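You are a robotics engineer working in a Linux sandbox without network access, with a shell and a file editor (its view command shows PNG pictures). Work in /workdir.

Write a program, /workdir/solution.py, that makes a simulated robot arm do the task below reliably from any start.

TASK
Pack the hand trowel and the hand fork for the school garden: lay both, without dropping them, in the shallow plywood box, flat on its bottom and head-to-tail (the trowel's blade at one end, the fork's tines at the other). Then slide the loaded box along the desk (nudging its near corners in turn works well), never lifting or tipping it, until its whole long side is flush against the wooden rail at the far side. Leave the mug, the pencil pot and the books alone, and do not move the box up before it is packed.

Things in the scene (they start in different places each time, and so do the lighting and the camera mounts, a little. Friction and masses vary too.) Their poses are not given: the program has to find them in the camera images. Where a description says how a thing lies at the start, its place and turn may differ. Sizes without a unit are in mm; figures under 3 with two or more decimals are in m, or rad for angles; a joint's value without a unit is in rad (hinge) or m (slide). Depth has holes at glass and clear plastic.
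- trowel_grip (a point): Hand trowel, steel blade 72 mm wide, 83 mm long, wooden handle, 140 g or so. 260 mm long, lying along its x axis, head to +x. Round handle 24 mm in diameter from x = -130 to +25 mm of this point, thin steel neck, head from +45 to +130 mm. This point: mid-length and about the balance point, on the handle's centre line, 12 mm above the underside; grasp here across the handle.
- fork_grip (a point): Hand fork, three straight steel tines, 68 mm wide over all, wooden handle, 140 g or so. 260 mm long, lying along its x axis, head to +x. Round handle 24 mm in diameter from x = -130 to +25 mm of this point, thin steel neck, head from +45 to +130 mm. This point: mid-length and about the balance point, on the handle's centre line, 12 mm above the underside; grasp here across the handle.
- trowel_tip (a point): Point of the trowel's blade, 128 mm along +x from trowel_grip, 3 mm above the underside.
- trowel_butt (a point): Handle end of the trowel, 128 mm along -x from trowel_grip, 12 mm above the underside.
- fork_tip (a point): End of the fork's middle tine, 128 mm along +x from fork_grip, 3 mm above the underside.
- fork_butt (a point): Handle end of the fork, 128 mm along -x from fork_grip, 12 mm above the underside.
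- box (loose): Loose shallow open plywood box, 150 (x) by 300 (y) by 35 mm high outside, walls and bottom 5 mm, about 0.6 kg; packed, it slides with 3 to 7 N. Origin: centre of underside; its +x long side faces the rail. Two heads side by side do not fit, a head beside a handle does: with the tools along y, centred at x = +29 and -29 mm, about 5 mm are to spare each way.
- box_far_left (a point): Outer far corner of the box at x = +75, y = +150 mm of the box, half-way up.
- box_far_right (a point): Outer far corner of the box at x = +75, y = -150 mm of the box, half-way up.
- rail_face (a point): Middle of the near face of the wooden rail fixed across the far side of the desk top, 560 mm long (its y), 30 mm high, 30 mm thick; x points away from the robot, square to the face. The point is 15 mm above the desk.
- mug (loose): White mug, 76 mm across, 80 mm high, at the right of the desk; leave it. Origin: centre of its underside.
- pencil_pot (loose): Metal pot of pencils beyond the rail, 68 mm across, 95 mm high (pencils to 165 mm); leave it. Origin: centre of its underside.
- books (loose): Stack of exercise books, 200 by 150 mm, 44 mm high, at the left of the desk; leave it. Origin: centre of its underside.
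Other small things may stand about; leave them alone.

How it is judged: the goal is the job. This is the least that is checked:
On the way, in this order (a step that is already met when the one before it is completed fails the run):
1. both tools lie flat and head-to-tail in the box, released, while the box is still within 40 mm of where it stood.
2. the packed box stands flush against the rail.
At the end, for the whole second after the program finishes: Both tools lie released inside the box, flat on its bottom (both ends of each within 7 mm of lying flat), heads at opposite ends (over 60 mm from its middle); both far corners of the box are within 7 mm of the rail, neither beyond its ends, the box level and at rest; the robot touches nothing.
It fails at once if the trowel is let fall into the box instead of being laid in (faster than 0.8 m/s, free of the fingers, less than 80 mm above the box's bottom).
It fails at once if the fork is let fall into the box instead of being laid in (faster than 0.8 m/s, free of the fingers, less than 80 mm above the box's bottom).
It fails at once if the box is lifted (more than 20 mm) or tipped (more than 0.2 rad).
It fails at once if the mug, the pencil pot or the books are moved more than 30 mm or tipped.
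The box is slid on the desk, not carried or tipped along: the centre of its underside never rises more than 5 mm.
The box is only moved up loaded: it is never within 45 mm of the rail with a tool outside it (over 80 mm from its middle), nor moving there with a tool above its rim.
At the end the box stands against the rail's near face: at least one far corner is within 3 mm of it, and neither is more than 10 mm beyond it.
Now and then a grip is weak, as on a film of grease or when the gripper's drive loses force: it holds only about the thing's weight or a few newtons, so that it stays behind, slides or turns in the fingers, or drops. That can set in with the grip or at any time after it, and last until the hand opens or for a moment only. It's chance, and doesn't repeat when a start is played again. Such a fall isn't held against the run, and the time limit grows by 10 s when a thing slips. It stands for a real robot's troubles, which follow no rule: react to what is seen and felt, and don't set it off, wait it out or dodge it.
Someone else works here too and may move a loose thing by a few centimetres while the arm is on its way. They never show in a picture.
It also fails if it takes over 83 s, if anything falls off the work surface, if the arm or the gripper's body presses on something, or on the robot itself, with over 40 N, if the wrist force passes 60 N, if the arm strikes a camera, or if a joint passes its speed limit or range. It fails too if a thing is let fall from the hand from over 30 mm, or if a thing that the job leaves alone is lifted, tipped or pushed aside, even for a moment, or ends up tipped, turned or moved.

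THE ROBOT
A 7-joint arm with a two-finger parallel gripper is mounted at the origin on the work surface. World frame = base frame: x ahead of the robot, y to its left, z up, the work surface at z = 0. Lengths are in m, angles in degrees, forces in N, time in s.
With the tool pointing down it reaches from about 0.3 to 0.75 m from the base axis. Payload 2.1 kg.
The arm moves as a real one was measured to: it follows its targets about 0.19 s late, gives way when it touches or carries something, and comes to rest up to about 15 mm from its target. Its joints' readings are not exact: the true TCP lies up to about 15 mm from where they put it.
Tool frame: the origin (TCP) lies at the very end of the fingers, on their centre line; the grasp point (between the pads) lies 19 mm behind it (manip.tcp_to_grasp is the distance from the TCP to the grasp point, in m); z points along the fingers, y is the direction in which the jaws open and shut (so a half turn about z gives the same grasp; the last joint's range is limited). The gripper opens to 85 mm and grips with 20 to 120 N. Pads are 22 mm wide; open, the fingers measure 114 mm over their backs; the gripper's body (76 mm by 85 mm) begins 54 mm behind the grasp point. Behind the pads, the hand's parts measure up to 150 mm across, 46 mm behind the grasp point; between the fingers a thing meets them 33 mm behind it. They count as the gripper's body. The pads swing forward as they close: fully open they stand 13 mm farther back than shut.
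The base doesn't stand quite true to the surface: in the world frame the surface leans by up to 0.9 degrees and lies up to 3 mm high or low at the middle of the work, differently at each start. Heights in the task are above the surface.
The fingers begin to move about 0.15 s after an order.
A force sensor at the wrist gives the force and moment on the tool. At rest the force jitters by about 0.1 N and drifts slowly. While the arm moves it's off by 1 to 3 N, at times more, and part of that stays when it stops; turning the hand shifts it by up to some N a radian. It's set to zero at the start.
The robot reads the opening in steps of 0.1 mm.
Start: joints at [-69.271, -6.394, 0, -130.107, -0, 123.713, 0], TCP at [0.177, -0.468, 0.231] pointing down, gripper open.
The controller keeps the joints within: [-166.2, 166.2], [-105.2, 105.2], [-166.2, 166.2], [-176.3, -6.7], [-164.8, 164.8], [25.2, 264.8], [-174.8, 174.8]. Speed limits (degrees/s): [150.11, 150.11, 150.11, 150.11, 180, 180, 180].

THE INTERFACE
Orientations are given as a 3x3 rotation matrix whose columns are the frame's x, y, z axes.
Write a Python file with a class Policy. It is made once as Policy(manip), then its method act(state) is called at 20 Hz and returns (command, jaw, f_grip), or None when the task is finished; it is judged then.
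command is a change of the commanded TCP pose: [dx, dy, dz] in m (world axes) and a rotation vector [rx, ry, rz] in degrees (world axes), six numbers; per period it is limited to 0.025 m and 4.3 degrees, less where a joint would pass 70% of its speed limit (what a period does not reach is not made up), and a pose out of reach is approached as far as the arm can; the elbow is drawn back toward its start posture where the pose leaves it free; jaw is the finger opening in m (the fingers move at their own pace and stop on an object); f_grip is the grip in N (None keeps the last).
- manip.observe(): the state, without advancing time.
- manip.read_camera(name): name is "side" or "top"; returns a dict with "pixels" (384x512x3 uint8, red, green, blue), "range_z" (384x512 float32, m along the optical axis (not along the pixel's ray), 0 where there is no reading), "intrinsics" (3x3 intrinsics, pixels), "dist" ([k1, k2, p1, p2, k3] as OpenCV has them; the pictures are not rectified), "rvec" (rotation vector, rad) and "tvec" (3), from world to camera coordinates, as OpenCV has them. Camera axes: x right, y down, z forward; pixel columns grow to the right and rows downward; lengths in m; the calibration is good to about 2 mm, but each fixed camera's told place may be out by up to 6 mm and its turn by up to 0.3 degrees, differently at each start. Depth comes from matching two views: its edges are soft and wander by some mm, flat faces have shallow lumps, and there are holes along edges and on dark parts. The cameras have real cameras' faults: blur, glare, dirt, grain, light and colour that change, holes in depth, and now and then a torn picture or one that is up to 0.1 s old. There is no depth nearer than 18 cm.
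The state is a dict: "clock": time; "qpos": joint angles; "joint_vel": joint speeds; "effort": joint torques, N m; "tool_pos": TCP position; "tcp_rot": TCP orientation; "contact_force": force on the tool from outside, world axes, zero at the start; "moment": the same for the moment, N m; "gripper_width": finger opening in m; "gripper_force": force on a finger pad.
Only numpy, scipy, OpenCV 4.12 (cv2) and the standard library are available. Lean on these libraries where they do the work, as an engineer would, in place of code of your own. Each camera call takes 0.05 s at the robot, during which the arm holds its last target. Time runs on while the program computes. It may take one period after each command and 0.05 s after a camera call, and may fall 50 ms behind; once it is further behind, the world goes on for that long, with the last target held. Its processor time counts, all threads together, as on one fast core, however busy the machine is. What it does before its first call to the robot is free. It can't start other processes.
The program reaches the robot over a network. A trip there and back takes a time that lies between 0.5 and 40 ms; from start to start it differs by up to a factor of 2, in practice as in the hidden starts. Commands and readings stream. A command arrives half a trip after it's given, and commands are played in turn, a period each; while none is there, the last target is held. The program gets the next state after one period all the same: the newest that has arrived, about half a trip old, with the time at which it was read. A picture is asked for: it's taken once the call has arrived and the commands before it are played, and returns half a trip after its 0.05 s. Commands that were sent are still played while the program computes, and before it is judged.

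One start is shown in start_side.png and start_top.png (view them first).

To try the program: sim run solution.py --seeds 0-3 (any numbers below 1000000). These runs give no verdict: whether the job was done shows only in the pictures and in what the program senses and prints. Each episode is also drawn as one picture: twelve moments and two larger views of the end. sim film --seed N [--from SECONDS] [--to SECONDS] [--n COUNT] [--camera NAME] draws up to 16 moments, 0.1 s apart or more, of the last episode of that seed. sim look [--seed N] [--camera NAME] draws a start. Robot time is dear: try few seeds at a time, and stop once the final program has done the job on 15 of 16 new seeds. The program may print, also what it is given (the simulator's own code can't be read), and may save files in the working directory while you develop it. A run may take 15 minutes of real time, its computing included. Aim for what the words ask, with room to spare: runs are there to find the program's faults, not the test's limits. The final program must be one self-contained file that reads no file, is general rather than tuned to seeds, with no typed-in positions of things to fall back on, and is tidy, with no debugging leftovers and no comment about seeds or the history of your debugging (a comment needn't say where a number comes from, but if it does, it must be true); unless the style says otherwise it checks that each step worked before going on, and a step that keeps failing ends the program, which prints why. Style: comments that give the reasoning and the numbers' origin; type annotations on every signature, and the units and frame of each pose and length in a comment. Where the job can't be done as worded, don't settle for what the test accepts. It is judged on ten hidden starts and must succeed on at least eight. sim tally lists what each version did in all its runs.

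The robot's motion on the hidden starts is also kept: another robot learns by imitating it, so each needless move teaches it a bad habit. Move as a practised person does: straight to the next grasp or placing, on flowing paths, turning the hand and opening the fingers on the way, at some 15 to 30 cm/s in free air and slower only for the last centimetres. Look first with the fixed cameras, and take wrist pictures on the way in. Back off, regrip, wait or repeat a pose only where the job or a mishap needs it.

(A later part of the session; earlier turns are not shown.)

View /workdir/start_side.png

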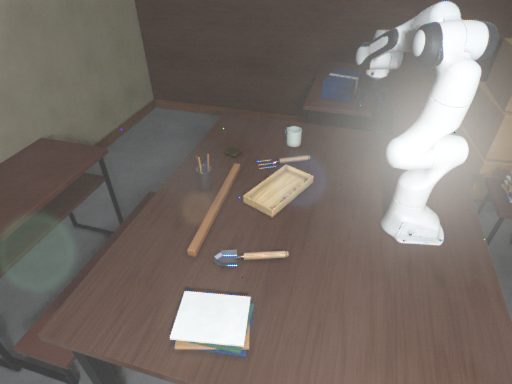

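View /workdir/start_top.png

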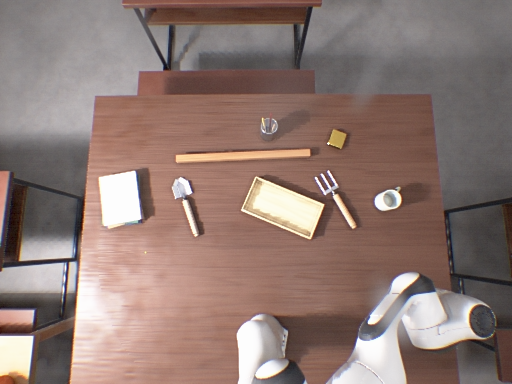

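```bash
cd /workdir; cat > exp1.py <<'E'
import numpy as np, pickle, glob
from scipy.spatial.transform import Rotation as Ro
def down(yaw):
    c,s=np.cos(np.radians(yaw)),np.sin(np.radians(yaw))
    return np.array([[c,s,0],[s,-c,0],[0,0,-1.]])
class Policy:
    def __init__(s, m):
        s.m=m; s.g=s.run(); s.log=[]; s.pics=[]; s.jaw=.085
    def act(s, st):
        s.st=st
        if not s.log: s.p=st['tool_pos'].copy(); s.R=st['tcp_rot'].copy()
        try: p,R=next(s.g)
        except StopIteration:
            n=len(glob.glob('/workdir/data/e1_*.pkl'))
            pickle.dump((s.log,s.pics),open(f'/workdir/data/e1_{n}.pkl','wb')); return None
        c=np.r_[p-s.p,Ro.from_matrix(R@s.R.T).as_rotvec(degrees=True)]
        s.p,s.R=p.copy(),R.copy(); s.log.append((st,s.p,s.R,s.jaw))
        return c,s.jaw,40
    def move(s,p,yaw,T,lin=False):
        p0,R0=s.p.copy(),s.R.copy(); rv=Ro.from_matrix(down(yaw)@R0.T).as_rotvec(); n=int(T*20)
        for i in range(1,n+1):
            u=i/n; u=u if lin else u**3*(10-15*u+6*u*u)
            yield p0+(np.array(p)-p0)*u, Ro.from_rotvec(rv*u).as_matrix()@R0
    def wait(s,T):
        for i in range(int(T*20)): yield s.p,s.R
    def snap(s):
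        s.pics.append((s.st,{c:s.m.read_camera(c) for c in('top','side')}))
    def run(s):
        s.snap(); s.jaw=.06
        yield from s.move([.52,-.27,.12],0,2); yield from s.wait(1); s.snap()
        yield from s.move([.52,-.27,.07],0,.7); yield from s.wait(.7); s.snap()
        s.jaw=.024
        yield from s.move([.53,0,.08],90,2); yield from s.wait(1); s.snap()
        for d in ([.01,0,0],[0,.01,0],[-.01,0,0],[0,-.01,0]):
            yield from s.move(s.p+d,90,1,True); yield from s.wait(.3)
        s.jaw=.06
        yield from s.move([.52,.3,.08],0,2); yield from s.wait(1); s.snap()
        yield from s.move([.36,.3,.04],0,1.3); yield from s.wait(.5); s.snap()
        f0=s.st['contact_force'][2]
        for i in range(90):
            yield s.p+[0,0,-.001],s.R
            if s.st['contact_force'][2]-f0>12: break
        yield from s.wait(.5); s.snap()
        yield from s.move(s.p+[0,0,.04],0,1.5,True)
E
sim run exp1.py --seeds 0; cat > a1.py <<'E'
import pickle,numpy as np,cv2,sys
from scipy.spatial.transform import Rotation as Ro
np.set_printoptions(precision=1,suppress=True,linewidth=200)
log,pics=pickle.load(open('data/e1_0.pkl','rb'))
for i,(st,p,R,j) in enumerate(log):
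    if i%3==0 or i>330: print(i,'%.2f'%st['clock'],p*1e3,(st['tool_pos']-p)*1e3,Ro.from_matrix(st['tcp_rot']@R.T).as_rotvec(degrees=True),st['contact_force'],'%.1f'%(st['gripper_width']*1e3))
exec(open('v2.py').read().split('rows=[]')[0])
rows=[]
for st,fr in pics[1:5]:
    row=[]
    for c in fr:
        W,ok=cloud(fr[c]); im=cv2.applyColorMap(np.clip((W[...,2]+.01)/.3*255,0,255).astype(np.uint8),cv2.COLORMAP_TURBO);im[~ok]=0
        sl=np.s_[110:300,150:370] if c=='top' else np.s_[80:270,160:380]
        row+=[cv2.resize(x[sl],None,fx=2,fy=2,interpolation=2) for x in (fr[c]['pixels'][...,::-1],im)]
    rows.append(np.hstack(row))
cv2.imwrite('pics/e1.png',np.vstack(rows))
E
python a1.py; ls pics
```

View /workdir/pics/e1.png

```text
seed 0: ran (24.62 s)
  peaks (forces smoothed over 0.04 s; joint_speed as a share of its limit): {'wrist_N': 22.49, 'joint_speed': 0.62}
seed 0 drawn, picture: /workdir/pics/film_9_0.png
1 run
0 0.00 [ 177.  -467.4  231.1] [-0.1 -0.   0. ] [ 0.  0. -0.] [0. 0. 0.] 85.4
3 0.30 [ 179.9 -465.8  230.2] [-2.9 -1.7  0.9] [-0.   0.  -0.6] [-0.1  0.  -0.1] 85.4
6 0.45 [ 190.8 -459.5  226.7] [-13.7  -7.9   4.5] [ 0.   0.  -2.8] [-0.  -0.1  0.4] 69.7
9 0.60 [ 212.4 -447.   219.7] [-31.5 -17.7  10.3] [ 0.1  0.1 -6.6] [-1.4 -0.5  0.2] 60.0
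12 0.75 [ 244.8 -428.4  209.2] [-50.7 -27.8  17. ] [  0.4   0.4 -10.5] [-2.9 -1.4  1.2] 60.0
15 0.90 [ 285.8 -404.8  195.9] [-66.7 -37.2  23.2] [  0.3   0.6 -13.9] [-2.4 -1.4 -0.1] 60.0
18 1.05 [ 332.4 -378.   180.8] [-77.6 -43.5  27.4] [  0.1   0.7 -16.3] [-1.9  0.   0.9] 60.0
21 1.20 [ 380.4 -350.3  165.2] [-82.2 -45.1  29.6] [ -0.1   0.7 -17.5] [-0.8  1.3 -0.5] 60.0
24 1.35 [ 425.6 -324.3  150.6] [-81.3 -40.2  28.5] [ -0.1   0.4 -17.4] [-3.5  1.5 -2.5] 60.0
27 1.50 [ 464.1 -302.2  138.1] [-75.1 -30.1  25.2] [  0.2   0.1 -15.9] [-2.5  1.2 -0.2] 60.0
30 1.65 [ 492.9 -285.6  128.8] [-63.2 -20.3  21.6] [  0.2   0.1 -13.1] [-3.4  0.5  1.9] 60.0
33 1.80 [ 510.9 -275.3  123. ] [-46.9 -10.3  16.1] [ 0.3  0.1 -9.5] [-4.9 -0.1 -0.5] 60.0
36 1.95 [ 518.7 -270.7  120.4] [-29.2  -1.2   9.1] [ 0.4  0.2 -5.9] [-2.6 -1.5 -0.6] 60.0
39 2.10 [ 520. -270.  120.] [-14.2   5.8   2.9] [ 0.6  0.1 -3. ] [-4.5 -1.6  0.6] 60.0
42 2.25 [ 520. -270.  120.] [-6.4  8.2 -0.3] [ 0.8  0.1 -1.6] [-4.4 -1.7  0.2] 60.0
45 2.40 [ 520. -270.  120.] [-4.9  6.4 -0.9] [ 0.6  0.1 -1.2] [-4.9 -2.  -0.3] 60.0
48 2.55 [ 520. -270.  120.] [-5.2  4.3 -0.7] [ 0.4  0.1 -1. ] [-5.  -2.2 -0.1] 60.0
51 2.70 [ 520. -270.  120.] [-5.3  3.5 -0.8] [ 0.2  0.2 -0.9] [-4.9 -1.8 -0.1] 60.0
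54 2.85 [ 520. -270.  120.] [-5.4  3.2 -1. ] [ 0.1  0.3 -0.8] [-5.  -2.3  0. ] 60.0
57 3.00 [ 520. -270.  120.] [-5.5  2.7 -1.2] [-0.1  0.4 -0.8] [-5.  -2.6  0.1] 60.0
60 3.15 [ 520.  -270.   119.8] [-5.7  2.2 -1.2] [-0.2  0.5 -0.7] [-4.7 -2.1 -0.4] 60.0
63 3.46 [ 520.  -270.   112.8] [-5.9  1.5  5.7] [-0.4  0.6 -0.6] [-5.  -1.9  0.3] 60.0
66 3.61 [ 520. -270.   95.] [-6.3  1.2 22.9] [-0.5  0.7 -0.6] [-5.2 -1.9 -0.1] 60.0
69 3.76 [ 520.  -270.    77.2] [-5.4  0.8 34.5] [-0.5  0.6 -0.6] [-4.7 -2.3  1.2] 60.0
72 3.91 [ 520.  -270.    70.2] [-3.9  0.7 25.4] [-0.3  0.6 -0.6] [-4.1 -2.  -0.3] 60.0
75 4.06 [ 520. -270.   70.] [-3.8  1.2  7.2] [-0.   0.7 -0.6] [-4.7 -2.6  0.4] 60.0
78 4.21 [ 520. -270.   70.] [-4.3  1.3 -2.1] [ 0.1  0.9 -0.6] [-4.7 -2.3 -0.3] 60.0
81 4.36 [ 520. -270.   70.] [-4.1  0.8 -2.8] [-0.1  0.8 -0.5] [-5.  -2.  -0.2] 60.0
84 4.51 [ 520. -270.   70.] [-4.   0.7 -2.9] [-0.1  0.9 -0.5] [-4.9 -2.2 -0.1] 60.0
87 4.66 [ 520. -270.   70.] [-3.9  0.7 -3. ] [-0.2  0.9 -0.5] [-4.9 -2.2  0.2] 60.0
90 4.97 [ 520. -269.   70.] [-3.9 -0.3 -3.2] [-0.2  0.9 -0.8] [-4.9 -2.1  0.2] 60.0
93 5.12 [ 520.3 -262.8   70.3] [-4.1 -6.4 -3.4] [-0.2  0.9 -2.8] [-5.3 -2.2 -0.1] 50.6
96 5.27 [ 520.8 -248.7   70.8] [ -3.8 -19.   -4. ] [-0.2  0.9 -6.6] [-4.7 -3.3  0. ] 28.0
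99 5.42 [ 521.6 -226.    71.6] [ -1.9 -35.8  -5. ] [ -0.3   0.9 -11.5] [-5.5 -2.4 -0.9] 24.0
102 5.57 [ 522.8 -195.7   72.8] [  0.7 -51.1  -7.5] [ -0.1   0.8 -16.3] [-6.1 -4.5  1. ] 24.0
105 5.72 [ 524.1 -160.1   74.1] [  3.1 -60.1  -9.4] [  0.3   0.8 -20.3] [-5.1 -6.   1.2] 24.0
108 5.87 [ 525.5 -122.4   75.5] [  4.8 -63.   -9.7] [  0.8   0.9 -22.7] [-5.3 -6.5  0. ] 24.0
111 6.02 [526.8 -85.7  76.8] [  5.3 -60.9  -8.9] [  1.    0.9 -23.2] [-5.6 -5.   1. ] 24.0
114 6.17 [528.  -53.4  78. ] [  4.7 -53.9  -7.9] [  1.    0.9 -21.6] [-6.7 -7.   1.2] 24.0
117 6.32 [529.  -27.9  79. ] [  3.6 -42.7  -6.8] [  1.    1.  -18.4] [-6.8 -8.3  1.3] 24.0
120 6.47 [529.6 -10.9  79.6] [  2.5 -29.   -5.8] [  0.9   1.  -14. ] [-5.7 -8.2 -0.1] 24.0
123 6.62 [529.9  -2.3  79.9] [  1.9 -14.9  -5. ] [ 0.9  0.9 -9.1] [-4.3 -7.4 -0.1] 24.0
126 6.77 [530.  -0.  80.] [ 1.7 -3.4 -4.5] [ 0.9  0.9 -4.8] [-3.8 -8.5 -0.4] 24.0
129 6.92 [530.   0.  80.] [ 1.7  3.3 -4.3] [ 0.9  0.9 -2.2] [-4.3 -8.3  0.4] 24.0
132 7.07 [530.   0.  80.] [ 1.6  3.8 -4.5] [ 0.7  0.9 -1.3] [-3.7 -8.7  0.1] 24.0
135 7.22 [530.   0.  80.] [ 1.5  1.9 -4.9] [ 0.5  0.9 -1. ] [-3.7 -8.5 -0.2] 24.0
138 7.37 [530.   0.  80.] [ 1.4  0.7 -5.1] [ 0.3  0.9 -0.9] [-3.4 -8.6 -0.1] 24.0
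141 7.52 [530.   0.  80.] [ 1.5  0.1 -5.2] [ 0.1  0.9 -0.7] [-3.3 -8.8 -0.1] 24.0
144 7.67 [530.   0.  80.] [ 1.6 -0.4 -5.2] [-0.1  0.9 -0.6] [-3.5 -8.6 -0.5] 24.0
147 7.82 [530.   0.  80.] [ 1.6 -0.9 -5.2] [-0.3  0.9 -0.5] [-3.3 -8.3 -0.1] 24.0
150 8.12 [531.5   0.   80. ] [ 0.2 -1.1 -5.2] [-0.4  0.9 -0.5] [-3.5 -8.6 -0.1] 24.0
153 8.28 [533.   0.  80.] [-1.3 -1.2 -5.2] [-0.4  0.9 -0.5] [-3.2 -8.6 -0.1] 24.0
156 8.43 [534.5   0.   80. ] [-2.7 -1.4 -5.4] [-0.4  0.9 -0.5] [-3.4 -8.8 -0. ] 24.0
159 8.57 [536.   0.  80.] [-4.1 -1.5 -5.6] [-0.4  0.8 -0.5] [-3.4 -8.8 -0.1] 24.0
162 8.72 [537.5   0.   80. ] [-5.5 -1.4 -5.8] [-0.5  0.8 -0.5] [-3.2 -8.7  0.1] 24.0
165 8.88 [539.   0.  80.] [-6.6 -1.5 -5.7] [-0.5  0.8 -0.5] [-3.6 -8.9 -0.4] 24.0
168 9.03 [540.   0.  80.] [-6.5 -1.6 -5.1] [-0.5  0.7 -0.5] [-3.5 -8.9  0.3] 24.0
171 9.18 [540.   0.  80.] [-5.1 -1.7 -4.2] [-0.5  0.6 -0.5] [-3.5 -8.9  0.1] 24.0
174 9.32 [540.    0.5  80. ] [-4.4 -2.2 -3.9] [-0.5  0.5 -0.5] [-3.5 -8.6  0. ] 24.0
177 9.47 [540.   2.  80.] [-4.4 -3.7 -3.9] [-0.5  0.5 -0.5] [-3.4 -8.8  0.1] 24.0
180 9.62 [540.    3.5  80. ] [-4.4 -4.4 -4. ] [-0.5  0.5 -0.5] [-3.  -8.8  0.3] 24.0
183 9.78 [540.   5.  80.] [-4.4 -4.4 -4.1] [-0.5  0.5 -0.5] [-3.5 -8.8  0. ] 24.0
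186 9.93 [540.    6.5  80. ] [-4.4 -4.2 -4.1] [-0.5  0.5 -0.4] [-3.3 -8.7 -0.3] 24.0
189 10.07 [540.   8.  80.] [-4.4 -4.2 -4.2] [-0.5  0.6 -0.3] [-3.7 -8.6  0.1] 24.0
192 10.22 [540.    9.5  80. ] [-4.4 -4.3 -4.2] [-0.5  0.6 -0.3] [-3.9 -8.5  0.1] 24.0
195 10.38 [540.  10.  80.] [-4.4 -3.4 -4.2] [-0.5  0.6 -0.2] [-3.4 -9.   0. ] 24.0
198 10.53 [540.  10.  80.] [-4.4 -2.1 -4.2] [-0.5  0.6 -0.2] [-3.4 -8.8  0. ] 24.0
201 10.68 [539.  10.  80.] [-3.3 -1.7 -4.3] [-0.5  0.6 -0.2] [-3.4 -8.7  0.2] 24.0
204 10.82 [537.5  10.   80. ] [-1.8 -1.9 -4.3] [-0.5  0.6 -0.3] [-3.5 -9.1 -0. ] 24.0
207 10.97 [536.  10.  80.] [-0.4 -1.9 -4.4] [-0.5  0.6 -0.3] [-3.4 -9.1  0.1] 24.0
210 11.12 [534.5  10.   80. ] [ 1.1 -1.8 -4.4] [-0.5  0.6 -0.4] [-3.5 -8.9 -0. ] 24.0
213 11.28 [533.  10.  80.] [ 2.6 -1.7 -4.4] [-0.5  0.6 -0.4] [-3.8 -8.8 -0.1] 24.0
216 11.43 [531.5  10.   80. ] [ 4.  -1.6 -4.5] [-0.5  0.6 -0.5] [-3.4 -8.9 -0.1] 24.0
219 11.57 [530.  10.  80.] [ 5.2 -1.6 -4.7] [-0.5  0.6 -0.5] [-3.5 -8.8  0. ] 24.0
222 11.72 [530.  10.  80.] [ 4.  -1.6 -5.3] [-0.5  0.7 -0.5] [-3.4 -9.   0.3] 24.0
225 11.88 [530.  10.  80.] [ 2.9 -1.6 -5.5] [-0.5  0.8 -0.5] [-3.6 -9.  -0.2] 24.0
228 12.03 [530.    8.5  80. ] [ 2.6 -0.1 -5.3] [-0.5  0.8 -0.5] [-3.4 -8.9 -0.2] 24.0
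231 12.18 [530.   7.  80.] [ 2.5  1.  -5.1] [-0.5  0.8 -0.5] [-3.3 -8.9 -0.2] 24.0
234 12.32 [530.    5.5  80. ] [ 2.5  1.  -5.1] [-0.6  0.8 -0.5] [-3.5 -8.4  0. ] 24.0
237 12.47 [530.   4.  80.] [ 2.5  0.7 -5.1] [-0.6  0.8 -0.5] [-3.8 -8.4  0.3] 24.0
240 12.62 [530.    2.5  80. ] [ 2.5  0.6 -5.2] [-0.6  0.8 -0.5] [-3.4 -8.6  0.1] 24.0
243 12.78 [530.   1.  80.] [ 2.5  0.6 -5.2] [-0.6  0.8 -0.5] [-3.6 -8.6 -0.2] 24.0
246 12.93 [530.   0.  80.] [ 2.5  0.2 -5.1] [-0.6  0.8 -0.5] [-3.4 -8.9 -0.1] 24.0
249 13.07 [530.   0.  80.] [ 2.5 -1.3 -5.2] [-0.6  0.8 -0.5] [-3.1 -8.7 -0.2] 24.0
252 13.22 [530.   0.  80.] [ 2.5 -2.1 -5.1] [-0.6  0.8 -0.5] [-3.6 -9.   0. ] 24.0
255 13.38 [529.9   2.6  80. ] [ 2.6 -4.5 -5.1] [-0.6  0.8  0.3] [-3.3 -8.6 -0.1] 24.0
258 13.53 [529.6  12.2  80. ] [  2.8 -13.4  -5.2] [-0.5  0.8  3.1] [-3.6 -8.7  0.1] 41.0
261 13.68 [529.   31.1  80. ] [  3.4 -28.9  -5.2] [-0.3  0.9  8.2] [-3.2 -9.1  0.3] 59.8
264 13.82 [528.   59.3  80. ] [  4.1 -46.1  -5.2] [-0.2  0.9 13.4] [-4.9 -9.9 -0.2] 60.0
267 13.97 [526.8  95.2  80. ] [  4.3 -60.   -5.2] [-0.1  0.9 18. ] [-5.8 -8.9  3. ] 60.0
270 14.12 [525.5 136.   80. ] [  2.7 -69.   -5.1] [-0.2  0.8 21.5] [-4.5 -7.7  0.5] 60.0
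273 14.28 [524.1 177.9  80. ] [ -0.8 -72.5  -4.2] [-0.2  0.7 23.3] [-4.9 -8.3 -0.3] 60.0
276 14.43 [522.8 217.4  80. ] [ -3.  -70.   -0.4] [-0.2  0.  23.2] [-6.3 -5.9 -0.8] 60.0
279 14.57 [521.6 251.1  80. ] [ -3.8 -61.8   2.5] [-0.1 -0.7 21.2] [-5.9 -5.6  0.6] 60.0
282 14.72 [520.8 276.3  80. ] [ -5.  -49.6   2.7] [ 0.1 -1.  17.5] [-5.9 -5.3  0.5] 60.0
285 14.88 [520.3 292.   80. ] [ -5.9 -34.6   1.9] [ 0.1 -0.9 12.8] [-5.7 -4.1 -1.5] 60.0
288 15.03 [520.  298.9  80. ] [ -5.9 -19.3   1.1] [ 0.1 -0.9  7.9] [-6.  -3.  -0.8] 60.0
291 15.18 [520. 300.  80.] [-5.1 -7.8  0.2] [ 0.1 -0.8  4. ] [-5.3 -1.4  0.3] 60.0
294 15.32 [520. 300.  80.] [-3.8 -3.4 -0.5] [ 0.1 -0.8  2. ] [-5.5 -1.9 -0.5] 60.0
297 15.47 [520. 300.  80.] [-2.4 -3.8 -0.9] [ 0.  -0.8  1.4] [-5.  -2.4 -0.2] 60.0
300 15.62 [520. 300.  80.] [-1.9 -4.3 -0.8] [ 0.  -0.8  1.2] [-4.7 -2.2 -0.1] 60.0
303 15.78 [520. 300.  80.] [-1.9 -4.3 -0.8] [ 0.  -0.8  1.1] [-5.1 -2.2 -0.2] 60.0
306 15.93 [520. 300.  80.] [-1.9 -4.3 -0.8] [ 0.  -0.8  1.1] [-5.  -2.2 -0.3] 60.0
309 16.07 [520. 300.  80.] [-1.9 -4.3 -0.8] [ 0.  -0.8  1.1] [-5.1 -2.3  0.1] 60.0
312 16.23 [519.9 300.   80. ] [-1.8 -4.3 -0.7] [ 0.  -0.8  1.1] [-4.9 -2.2 -0.2] 60.0
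315 16.53 [515.4 300.   78.9] [ 2.7 -4.3  0.4] [ 0.  -0.8  1. ] [-5.2 -2.2  0.1] 60.0
318 16.68 [500. 300.  75.] [18.1 -4.3  4.2] [ 0.  -0.8  1. ] [-5.2 -2.1 -0.2] 60.0
321 16.83 [473.4 300.   68.4] [41.9 -3.9  9. ] [-0.1 -0.6  0.9] [-4.1 -2.1  0.7] 60.0
324 16.98 [440. 300.  60.] [60.3 -2.5  8.7] [-0.5  0.3  0.8] [-3.6 -2.2  0.6] 60.0
327 17.13 [406.6 300.   51.6] [67.2  1.2  5.8] [-0.6  0.7  0.8] [-4.5 -1.5  1.9] 60.0
330 17.28 [380. 300.  45.] [59.8  4.3  2.4] [-0.6  1.   0.8] [-5.6 -1.8  0.1] 60.0
331 17.33 [373.5 300.   43.4] [54.5  4.8  1.3] [-0.6  1.1  0.8] [-5.  -2.  -0.7] 60.0
332 17.38 [368.3 300.   42.1] [48.2  5.1 -0. ] [-0.6  1.1  0.8] [-5.5 -2.7 -1.3] 60.0
333 17.43 [364.6 300.   41.1] [41.1  5.2 -1.3] [-0.6  1.2  0.8] [-6.  -2.5 -1.7] 60.0
334 17.48 [362.1 300.   40.5] [33.7  5.  -2.6] [-0.6  1.2  0.8] [-4.5 -1.3 -1.4] 60.0
335 17.53 [360.6 300.   40.2] [26.2  4.6 -3.8] [-0.6  1.2  0.8] [-5.1 -1.  -2.2] 60.0
336 17.58 [360.1 300.   40. ] [19.2  4.  -4.9] [-0.6  1.2  0.8] [-5.5 -1.7 -0.7] 60.0
337 17.63 [360. 300.  40.] [13.2  3.3 -5.7] [-0.6  1.2  0.8] [-5.5 -1.  -0.8] 60.0
338 17.68 [360. 300.  40.] [ 8.5  2.5 -6.2] [-0.6  1.2  0.7] [-6.8 -1.5 -0.1] 60.0
339 17.73 [360. 300.  40.] [ 5.1  1.6 -6.4] [-0.6  1.1  0.7] [-6.2 -1.8 -0.3] 60.0
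340 17.78 [360. 300.  40.] [ 3.   0.8 -6.3] [-0.5  1.1  0.7] [-5.8 -2.3 -0.1] 60.0
341 17.83 [360. 300.  40.] [ 1.9  0.1 -6.1] [-0.5  1.   0.7] [-5.4 -1.9  0. ] 60.0
342 17.88 [360. 300.  40.] [ 1.5 -0.3 -5.7] [-0.5  1.   0.6] [-5.1 -2.1 -0.1] 60.0
343 17.93 [360. 300.  40.] [ 1.3 -0.5 -5.3] [-0.5  1.   0.6] [-5.  -2.1  0.4] 60.0
344 17.98 [360. 300.  40.] [ 1.2 -0.5 -5. ] [-0.4  0.9  0.6] [-5.4 -1.9  0. ] 60.0
345 18.03 [360. 300.  40.] [ 1.3 -0.4 -4.7] [-0.4  0.9  0.6] [-5.  -2.2  0.3] 60.0
346 18.08 [360. 300.  40.] [ 1.4 -0.4 -4.6] [-0.4  0.9  0.6] [-4.7 -2.2 -0. ] 60.0
347 18.13 [360. 300.  40.] [ 1.4 -0.4 -4.6] [-0.4  0.9  0.6] [-5.1 -2.   0.3] 60.0
348 18.18 [360. 300.  39.] [ 1.4 -0.4 -3.6] [-0.4  0.9  0.6] [-4.9 -2.3 -0. ] 60.0
349 18.39 [360. 300.  38.] [ 1.4 -0.4 -2.6] [-0.4  0.9  0.6] [-4.9 -2.4  0.1] 60.0
350 18.44 [360. 300.  37.] [ 1.4 -0.4 -1.6] [-0.4  0.9  0.6] [-4.8 -2.1 -0. ] 60.0
351 18.49 [360. 300.  36.] [ 1.4 -0.3 -0.5] [-0.4  0.9  0.6] [-4.9 -2.1  0.2] 60.0
352 18.54 [360. 300.  35.] [ 1.4 -0.4  0.4] [-0.4  0.9  0.6] [-4.9 -2.2  0.2] 60.0
353 18.59 [360. 300.  34.] [ 1.3 -0.5  1.2] [-0.4  0.9  0.6] [-5.1 -2.   0.5] 60.0
354 18.64 [360. 300.  33.] [ 1.2 -0.6  2. ] [-0.4  0.8  0.6] [-5.3 -2.   0.2] 60.0
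355 18.69 [360. 300.  32.] [ 1.  -0.7  2.8] [-0.3  0.8  0.6] [-5.1 -2.1 -0.1] 60.0
356 18.74 [360. 300.  31.] [ 0.7 -0.9  3.5] [-0.3  0.8  0.6] [-5.  -2.3  0.4] 60.0
357 18.79 [360. 300.  30.] [ 0.5 -1.1  4.2] [-0.3  0.8  0.6] [-4.8 -2.2  0.2] 60.0
358 18.84 [360. 300.  29.] [ 0.2 -1.3  4.8] [-0.3  0.8  0.6] [-5.3 -1.9 -0.3] 60.0
359 18.89 [360. 300.  28.] [-0.  -1.5  5.5] [-0.3  0.7  0.6] [-4.7 -2.1  0.2] 60.0
360 18.94 [360. 300.  27.] [-0.2 -1.7  6.2] [-0.3  0.7  0.6] [-4.8 -2.3  0.3] 60.0
361 18.99 [360. 300.  26.] [-0.4 -1.8  6.8] [-0.2  0.7  0.6] [-5.  -2.6 -0. ] 60.0
362 19.04 [360. 300.  25.] [-0.6 -2.   7.3] [-0.2  0.7  0.6] [-5.3 -2.4  0.1] 60.0
363 19.09 [360. 300.  24.] [-0.7 -2.   7.6] [-0.2  0.7  0.6] [-5.2 -2.6 -0.2] 60.0
364 19.14 [360. 300.  23.] [-0.8 -2.1  7.8] [-0.2  0.7  0.6] [-5.3 -2.5  0.2] 60.0
365 19.19 [360. 300.  22.] [-0.9 -2.1  7.9] [-0.2  0.7  0.6] [-5.4 -2.   0.3] 60.0
366 19.24 [360. 300.  21.] [-0.9 -2.1  8. ] [-0.2  0.7  0.6] [-5.6 -2.   0.2] 60.0
367 19.29 [360. 300.  20.] [-1.  -2.2  7.9] [-0.2  0.7  0.6] [-5.4 -2.4 -0.1] 60.0
368 19.34 [360. 300.  19.] [-1.1 -2.2  7.8] [-0.2  0.7  0.6] [-5.1 -2.3 -0.6] 60.0
369 19.39 [360. 300.  18.] [-1.2 -2.3  7.8] [-0.2  0.7  0.6] [-5.1 -2.1 -0.1] 60.0
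370 19.44 [360. 300.  17.] [-1.  -2.1  7.9] [-0.1  0.6  0.6] [-6.4 -1.7  4.8] 60.0
371 19.49 [360. 300.  16.] [-0.7 -1.6  8.9] [-0.1  0.6  0.6] [-5.2 -2.8  3.3] 60.0
372 19.54 [360. 300.  15.] [-0.6 -1.3 10. ] [-0.   0.5  0.7] [-5.5 -2.8  3.6] 60.0
373 19.59 [360. 300.  14.] [-0.4 -1.2 11. ] [-0.   0.5  0.7] [-5.7 -2.3  3.7] 60.0
374 19.64 [360. 300.  13.] [-0.3 -1.  11.9] [0.  0.4 0.7] [-6.  -2.   4.6] 60.0
375 19.69 [360. 300.  12.] [-0.2 -0.7 12.7] [0.1 0.4 0.7] [-6.  -2.4  4.8] 60.0
376 19.74 [360. 300.  11.] [-0.1 -0.3 13.6] [0.1 0.3 0.7] [-6.4 -2.4  5.6] 60.0
377 19.79 [360. 300.  10.] [ 0.1  0.1 14.4] [0.2 0.3 0.7] [-6.3 -2.   5.9] 60.0
378 19.84 [360. 300.   9.] [ 0.2  0.6 15.2] [0.2 0.2 0.8] [-6.4 -2.2  6.1] 60.0
379 19.89 [360. 300.   8.] [ 0.4  1.1 16. ] [0.3 0.1 0.8] [-6.6 -2.   6.9] 60.0
380 19.94 [360. 300.   7.] [ 0.5  1.6 16.8] [0.3 0.1 0.8] [-6.4 -1.8  7.2] 60.0
381 19.99 [360. 300.   6.] [ 0.7  2.1 17.6] [ 0.4 -0.   0.8] [-6.  -1.6  7.8] 60.0
382 20.04 [360. 300.   5.] [ 0.9  2.6 18.4] [ 0.5 -0.1  0.8] [-6.6 -1.5  8.3] 60.0
383 20.09 [360. 300.   4.] [ 1.1  3.2 19.2] [ 0.5 -0.2  0.9] [-6.1 -1.4  8.5] 60.0
384 20.14 [360. 300.   3.] [ 1.2  3.7 20. ] [ 0.6 -0.3  0.9] [-6.4 -1.6  9.1] 60.0
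385 20.19 [360. 300.   2.] [ 1.4  4.3 20.7] [ 0.7 -0.3  0.9] [-6.3 -0.9  9.8] 60.0
386 20.24 [360. 300.   1.] [ 1.6  4.8 21.5] [ 0.7 -0.4  0.9] [-6.7 -0.7  9.9] 60.0
387 20.29 [360. 300.  -0.] [ 1.8  5.4 22.3] [ 0.8 -0.5  0.9] [-5.9 -0.5  8.9] 60.0
388 20.34 [360. 300.  -1.] [ 2.   5.9 22.9] [ 0.9 -0.6  0.9] [-5.9 -0.7 10.1] 60.0
389 20.39 [360. 300.  -2.] [ 2.2  6.2 23.4] [ 1.  -0.7  0.9] [-5.4 -0.5  9.4] 60.0
390 20.44 [360. 300.  -3.] [ 2.4  6.2 23.6] [ 1.  -0.7  0.9] [-5.  -0.2  8.5] 60.0
391 20.49 [360. 300.  -4.] [ 2.5  5.7 23.3] [ 1.  -0.7  0.8] [-5.4 -1.1  4.8] 60.0
392 20.54 [360. 300.  -5.] [ 1.7  4.1 21.7] [ 0.8 -0.4  0.8] [-5.1 -1.9  1.6] 60.0
393 20.59 [360. 300.  -6.] [ 0.3  1.8 18.8] [ 0.5 -0.1  0.7] [-4.  -2.5 -0.3] 60.0
394 20.64 [360. 300.  -7.] [-0.9 -0.3 15.4] [0.2 0.2 0.6] [-4.7 -3.1 -0.5] 60.0
395 20.69 [360. 300.  -8.] [-1.9 -2.  12.3] [0.  0.4 0.5] [-4.  -2.3 -0.8] 60.0
396 20.74 [360. 300.  -9.] [-2.  -1.8 12.5] [0.1 0.3 0.5] [ -8.5 -10.2  10. ] 60.0
397 20.79 [360. 300. -10.] [-1.9 -2.2 13.5] [0.1 0.3 0.5] [-7.1 -1.5  6.2] 60.0
398 20.84 [360. 300. -11.] [-1.9 -2.  14.4] [0.1 0.3 0.5] [-7.6 -5.4  9.8] 60.0
399 20.89 [360. 300. -12.] [-1.9 -2.  15.4] [0.1 0.3 0.5] [-8.1 -5.2 10.5] 60.0
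400 20.94 [360. 300. -13.] [-1.9 -2.  16.4] [0.1 0.3 0.5] [-8.1 -5.1 10.7] 60.0
401 20.99 [360. 300. -14.] [-1.9 -2.  17.4] [0.1 0.3 0.5] [-8.1 -4.9 10.4] 60.0
402 21.04 [360. 300. -15.] [-1.9 -2.  18.4] [0.1 0.3 0.5] [-8.2 -4.9 10.8] 60.0
403 21.09 [360. 300. -16.] [-1.9 -2.  19.4] [0.1 0.3 0.5] [-8.1 -5.  11.3] 60.0
404 21.14 [360. 300. -16.] [-1.9 -2.  19.4] [0.1 0.3 0.5] [-8.7 -5.1 12.3] 60.0
405 21.19 [360. 300. -16.] [-1.9 -2.  19.4] [0.1 0.3 0.5] [-8.7 -5.5 13. ] 60.0
406 21.24 [360. 300. -16.] [-1.9 -2.  19.3] [0.1 0.3 0.5] [-9.2 -5.7 13.8] 60.0
407 21.29 [360. 300. -16.] [-1.9 -2.  19.3] [0.1 0.3 0.5] [-9.1 -5.6 13.9] 60.0
408 21.34 [360. 300. -16.] [-1.9 -2.  19.3] [0.1 0.3 0.5] [-9.3 -5.8 14.1] 60.0
409 21.39 [360. 300. -16.] [-1.9 -2.  19.3] [0.1 0.3 0.5] [-9.4 -5.8 14.3] 60.0
410 21.44 [360. 300. -16.] [-1.9 -2.  19.3] [0.1 0.3 0.5] [-9.4 -5.7 14.3] 60.0
411 21.49 [360. 300. -16.] [-1.9 -2.  19.3] [0.1 0.3 0.5] [-9.4 -5.7 14.2] 60.0
412 21.54 [360. 300. -16.] [-1.9 -2.  19.3] [0.1 0.3 0.5] [-9.3 -5.8 14.2] 60.0
413 21.59 [360. 300. -16.] [-1.9 -2.  19.3] [0.1 0.3 0.5] [-9.3 -5.9 14.1] 60.0
414 21.64 [360.  300.  -14.7] [-1.9 -2.  18. ] [0.1 0.3 0.5] [-9.4 -5.7 14.1] 60.0
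415 21.85 [360.  300.  -13.3] [-1.9 -2.  16.7] [0.1 0.3 0.5] [-9.2 -5.8 14.2] 60.0
416 21.90 [360. 300. -12.] [-1.9 -2.  15.3] [0.1 0.3 0.5] [-9.3 -5.7 14.1] 60.0
417 21.95 [360.  300.  -10.7] [-1.9 -2.  14. ] [0.1 0.3 0.5] [-9.4 -5.9 14.1] 60.0
418 22.00 [360.  300.   -9.3] [-1.9 -2.  12.7] [0.1 0.3 0.5] [-9.4 -5.7 14.3] 60.0
419 22.05 [360. 300.  -8.] [-1.9 -2.  11.3] [0.1 0.3 0.5] [-9.3 -5.8 14.3] 60.0
420 22.10 [360.  300.   -6.7] [-1.9 -2.  10. ] [0.1 0.3 0.5] [-9.3 -5.7 14.4] 60.0
421 22.15 [360.  300.   -5.3] [-1.9 -2.   8.7] [0.1 0.3 0.5] [-9.5 -5.6 14. ] 60.0
422 22.20 [360. 300.  -4.] [-1.9 -2.   7.4] [0.1 0.3 0.5] [-9.1 -5.6 13.2] 60.0
423 22.25 [360.  300.   -2.7] [-1.8 -2.   6. ] [0.1 0.3 0.5] [-9.2 -5.7 12.2] 60.0
424 22.30 [360.  300.   -1.3] [-1.8 -2.   4.7] [0.1 0.3 0.5] [-9.  -5.3 11.5] 60.0
425 22.35 [360. 300.  -0.] [-1.8 -2.   3.4] [0.1 0.3 0.5] [-8.9 -5.1 10.7] 60.0
426 22.40 [360.  300.    1.3] [-1.8 -2.   2.1] [0.1 0.3 0.5] [-8.9 -5.3 10. ] 60.0
427 22.45 [360.  300.    2.7] [-1.8 -2.   0.8] [0.1 0.3 0.5] [-8.7 -5.2  9.2] 60.0
428 22.50 [360. 300.   4.] [-1.8 -2.  -0.5] [0.1 0.3 0.5] [-8.6 -5.1  8.3] 60.0
429 22.55 [360.  300.    5.3] [-1.8 -1.9 -1.8] [0.1 0.3 0.5] [-8.6 -5.1  7.3] 60.0
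430 22.60 [360.  300.    6.7] [-1.7 -1.9 -3.1] [0.1 0.3 0.5] [-8.5 -4.8  6.8] 60.0
431 22.65 [360. 300.   8.] [-1.7 -1.9 -4.4] [0.1 0.3 0.5] [-8.4 -5.   6.1] 60.0
432 22.70 [360.  300.    9.3] [-1.7 -1.9 -5.7] [0.1 0.3 0.5] [-8.3 -4.7  5.1] 60.0
433 22.75 [360.  300.   10.7] [-1.7 -1.9 -7. ] [0.1 0.2 0.5] [-8.  -4.5  4.2] 60.0
434 22.80 [360. 300.  12.] [-1.7 -1.9 -8.3] [0.1 0.2 0.5] [-7.  -3.6  2.5] 60.0
435 22.85 [360.  300.   13.3] [-1.6 -1.9 -9.6] [0.1 0.2 0.5] [-5.3 -2.1  0.6] 60.0
436 22.90 [360.  300.   14.7] [ -1.5  -1.9 -10.8] [0.1 0.2 0.5] [-5.1 -2.   0.1] 60.0
437 22.95 [360. 300.  16.] [ -1.3  -1.9 -11.9] [0.1 0.2 0.5] [-5.3 -1.9 -0.1] 60.0
438 23.00 [360.  300.   17.3] [ -1.   -1.8 -12.8] [0.2 0.2 0.5] [-5.5 -2.3 -0.1] 60.0
439 23.05 [360.  300.   18.7] [ -0.5  -1.6 -13.5] [0.2 0.1 0.5] [-5.6 -2.4  0.5] 60.0
440 23.10 [360. 300.  20.] [  0.   -1.3 -13.9] [0.3 0.  0.5] [-5.4 -1.7  0. ] 60.0
441 23.15 [360.  300.   21.3] [  0.5  -0.9 -14.2] [ 0.3 -0.1  0.5] [-5.  -1.8 -0. ] 60.0
442 23.20 [360.  300.   22.7] [  0.8  -0.7 -14.3] [ 0.4 -0.1  0.5] [-5.7 -1.9 -0. ] 60.0
443 23.25 [360. 300.  24.] [  1.1  -0.5 -14.3] [ 0.4 -0.2  0.5] [-5.  -2.1  0.1] 60.0
d.png
e1.png
film_9_0.png
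sides.png
tops.png
```

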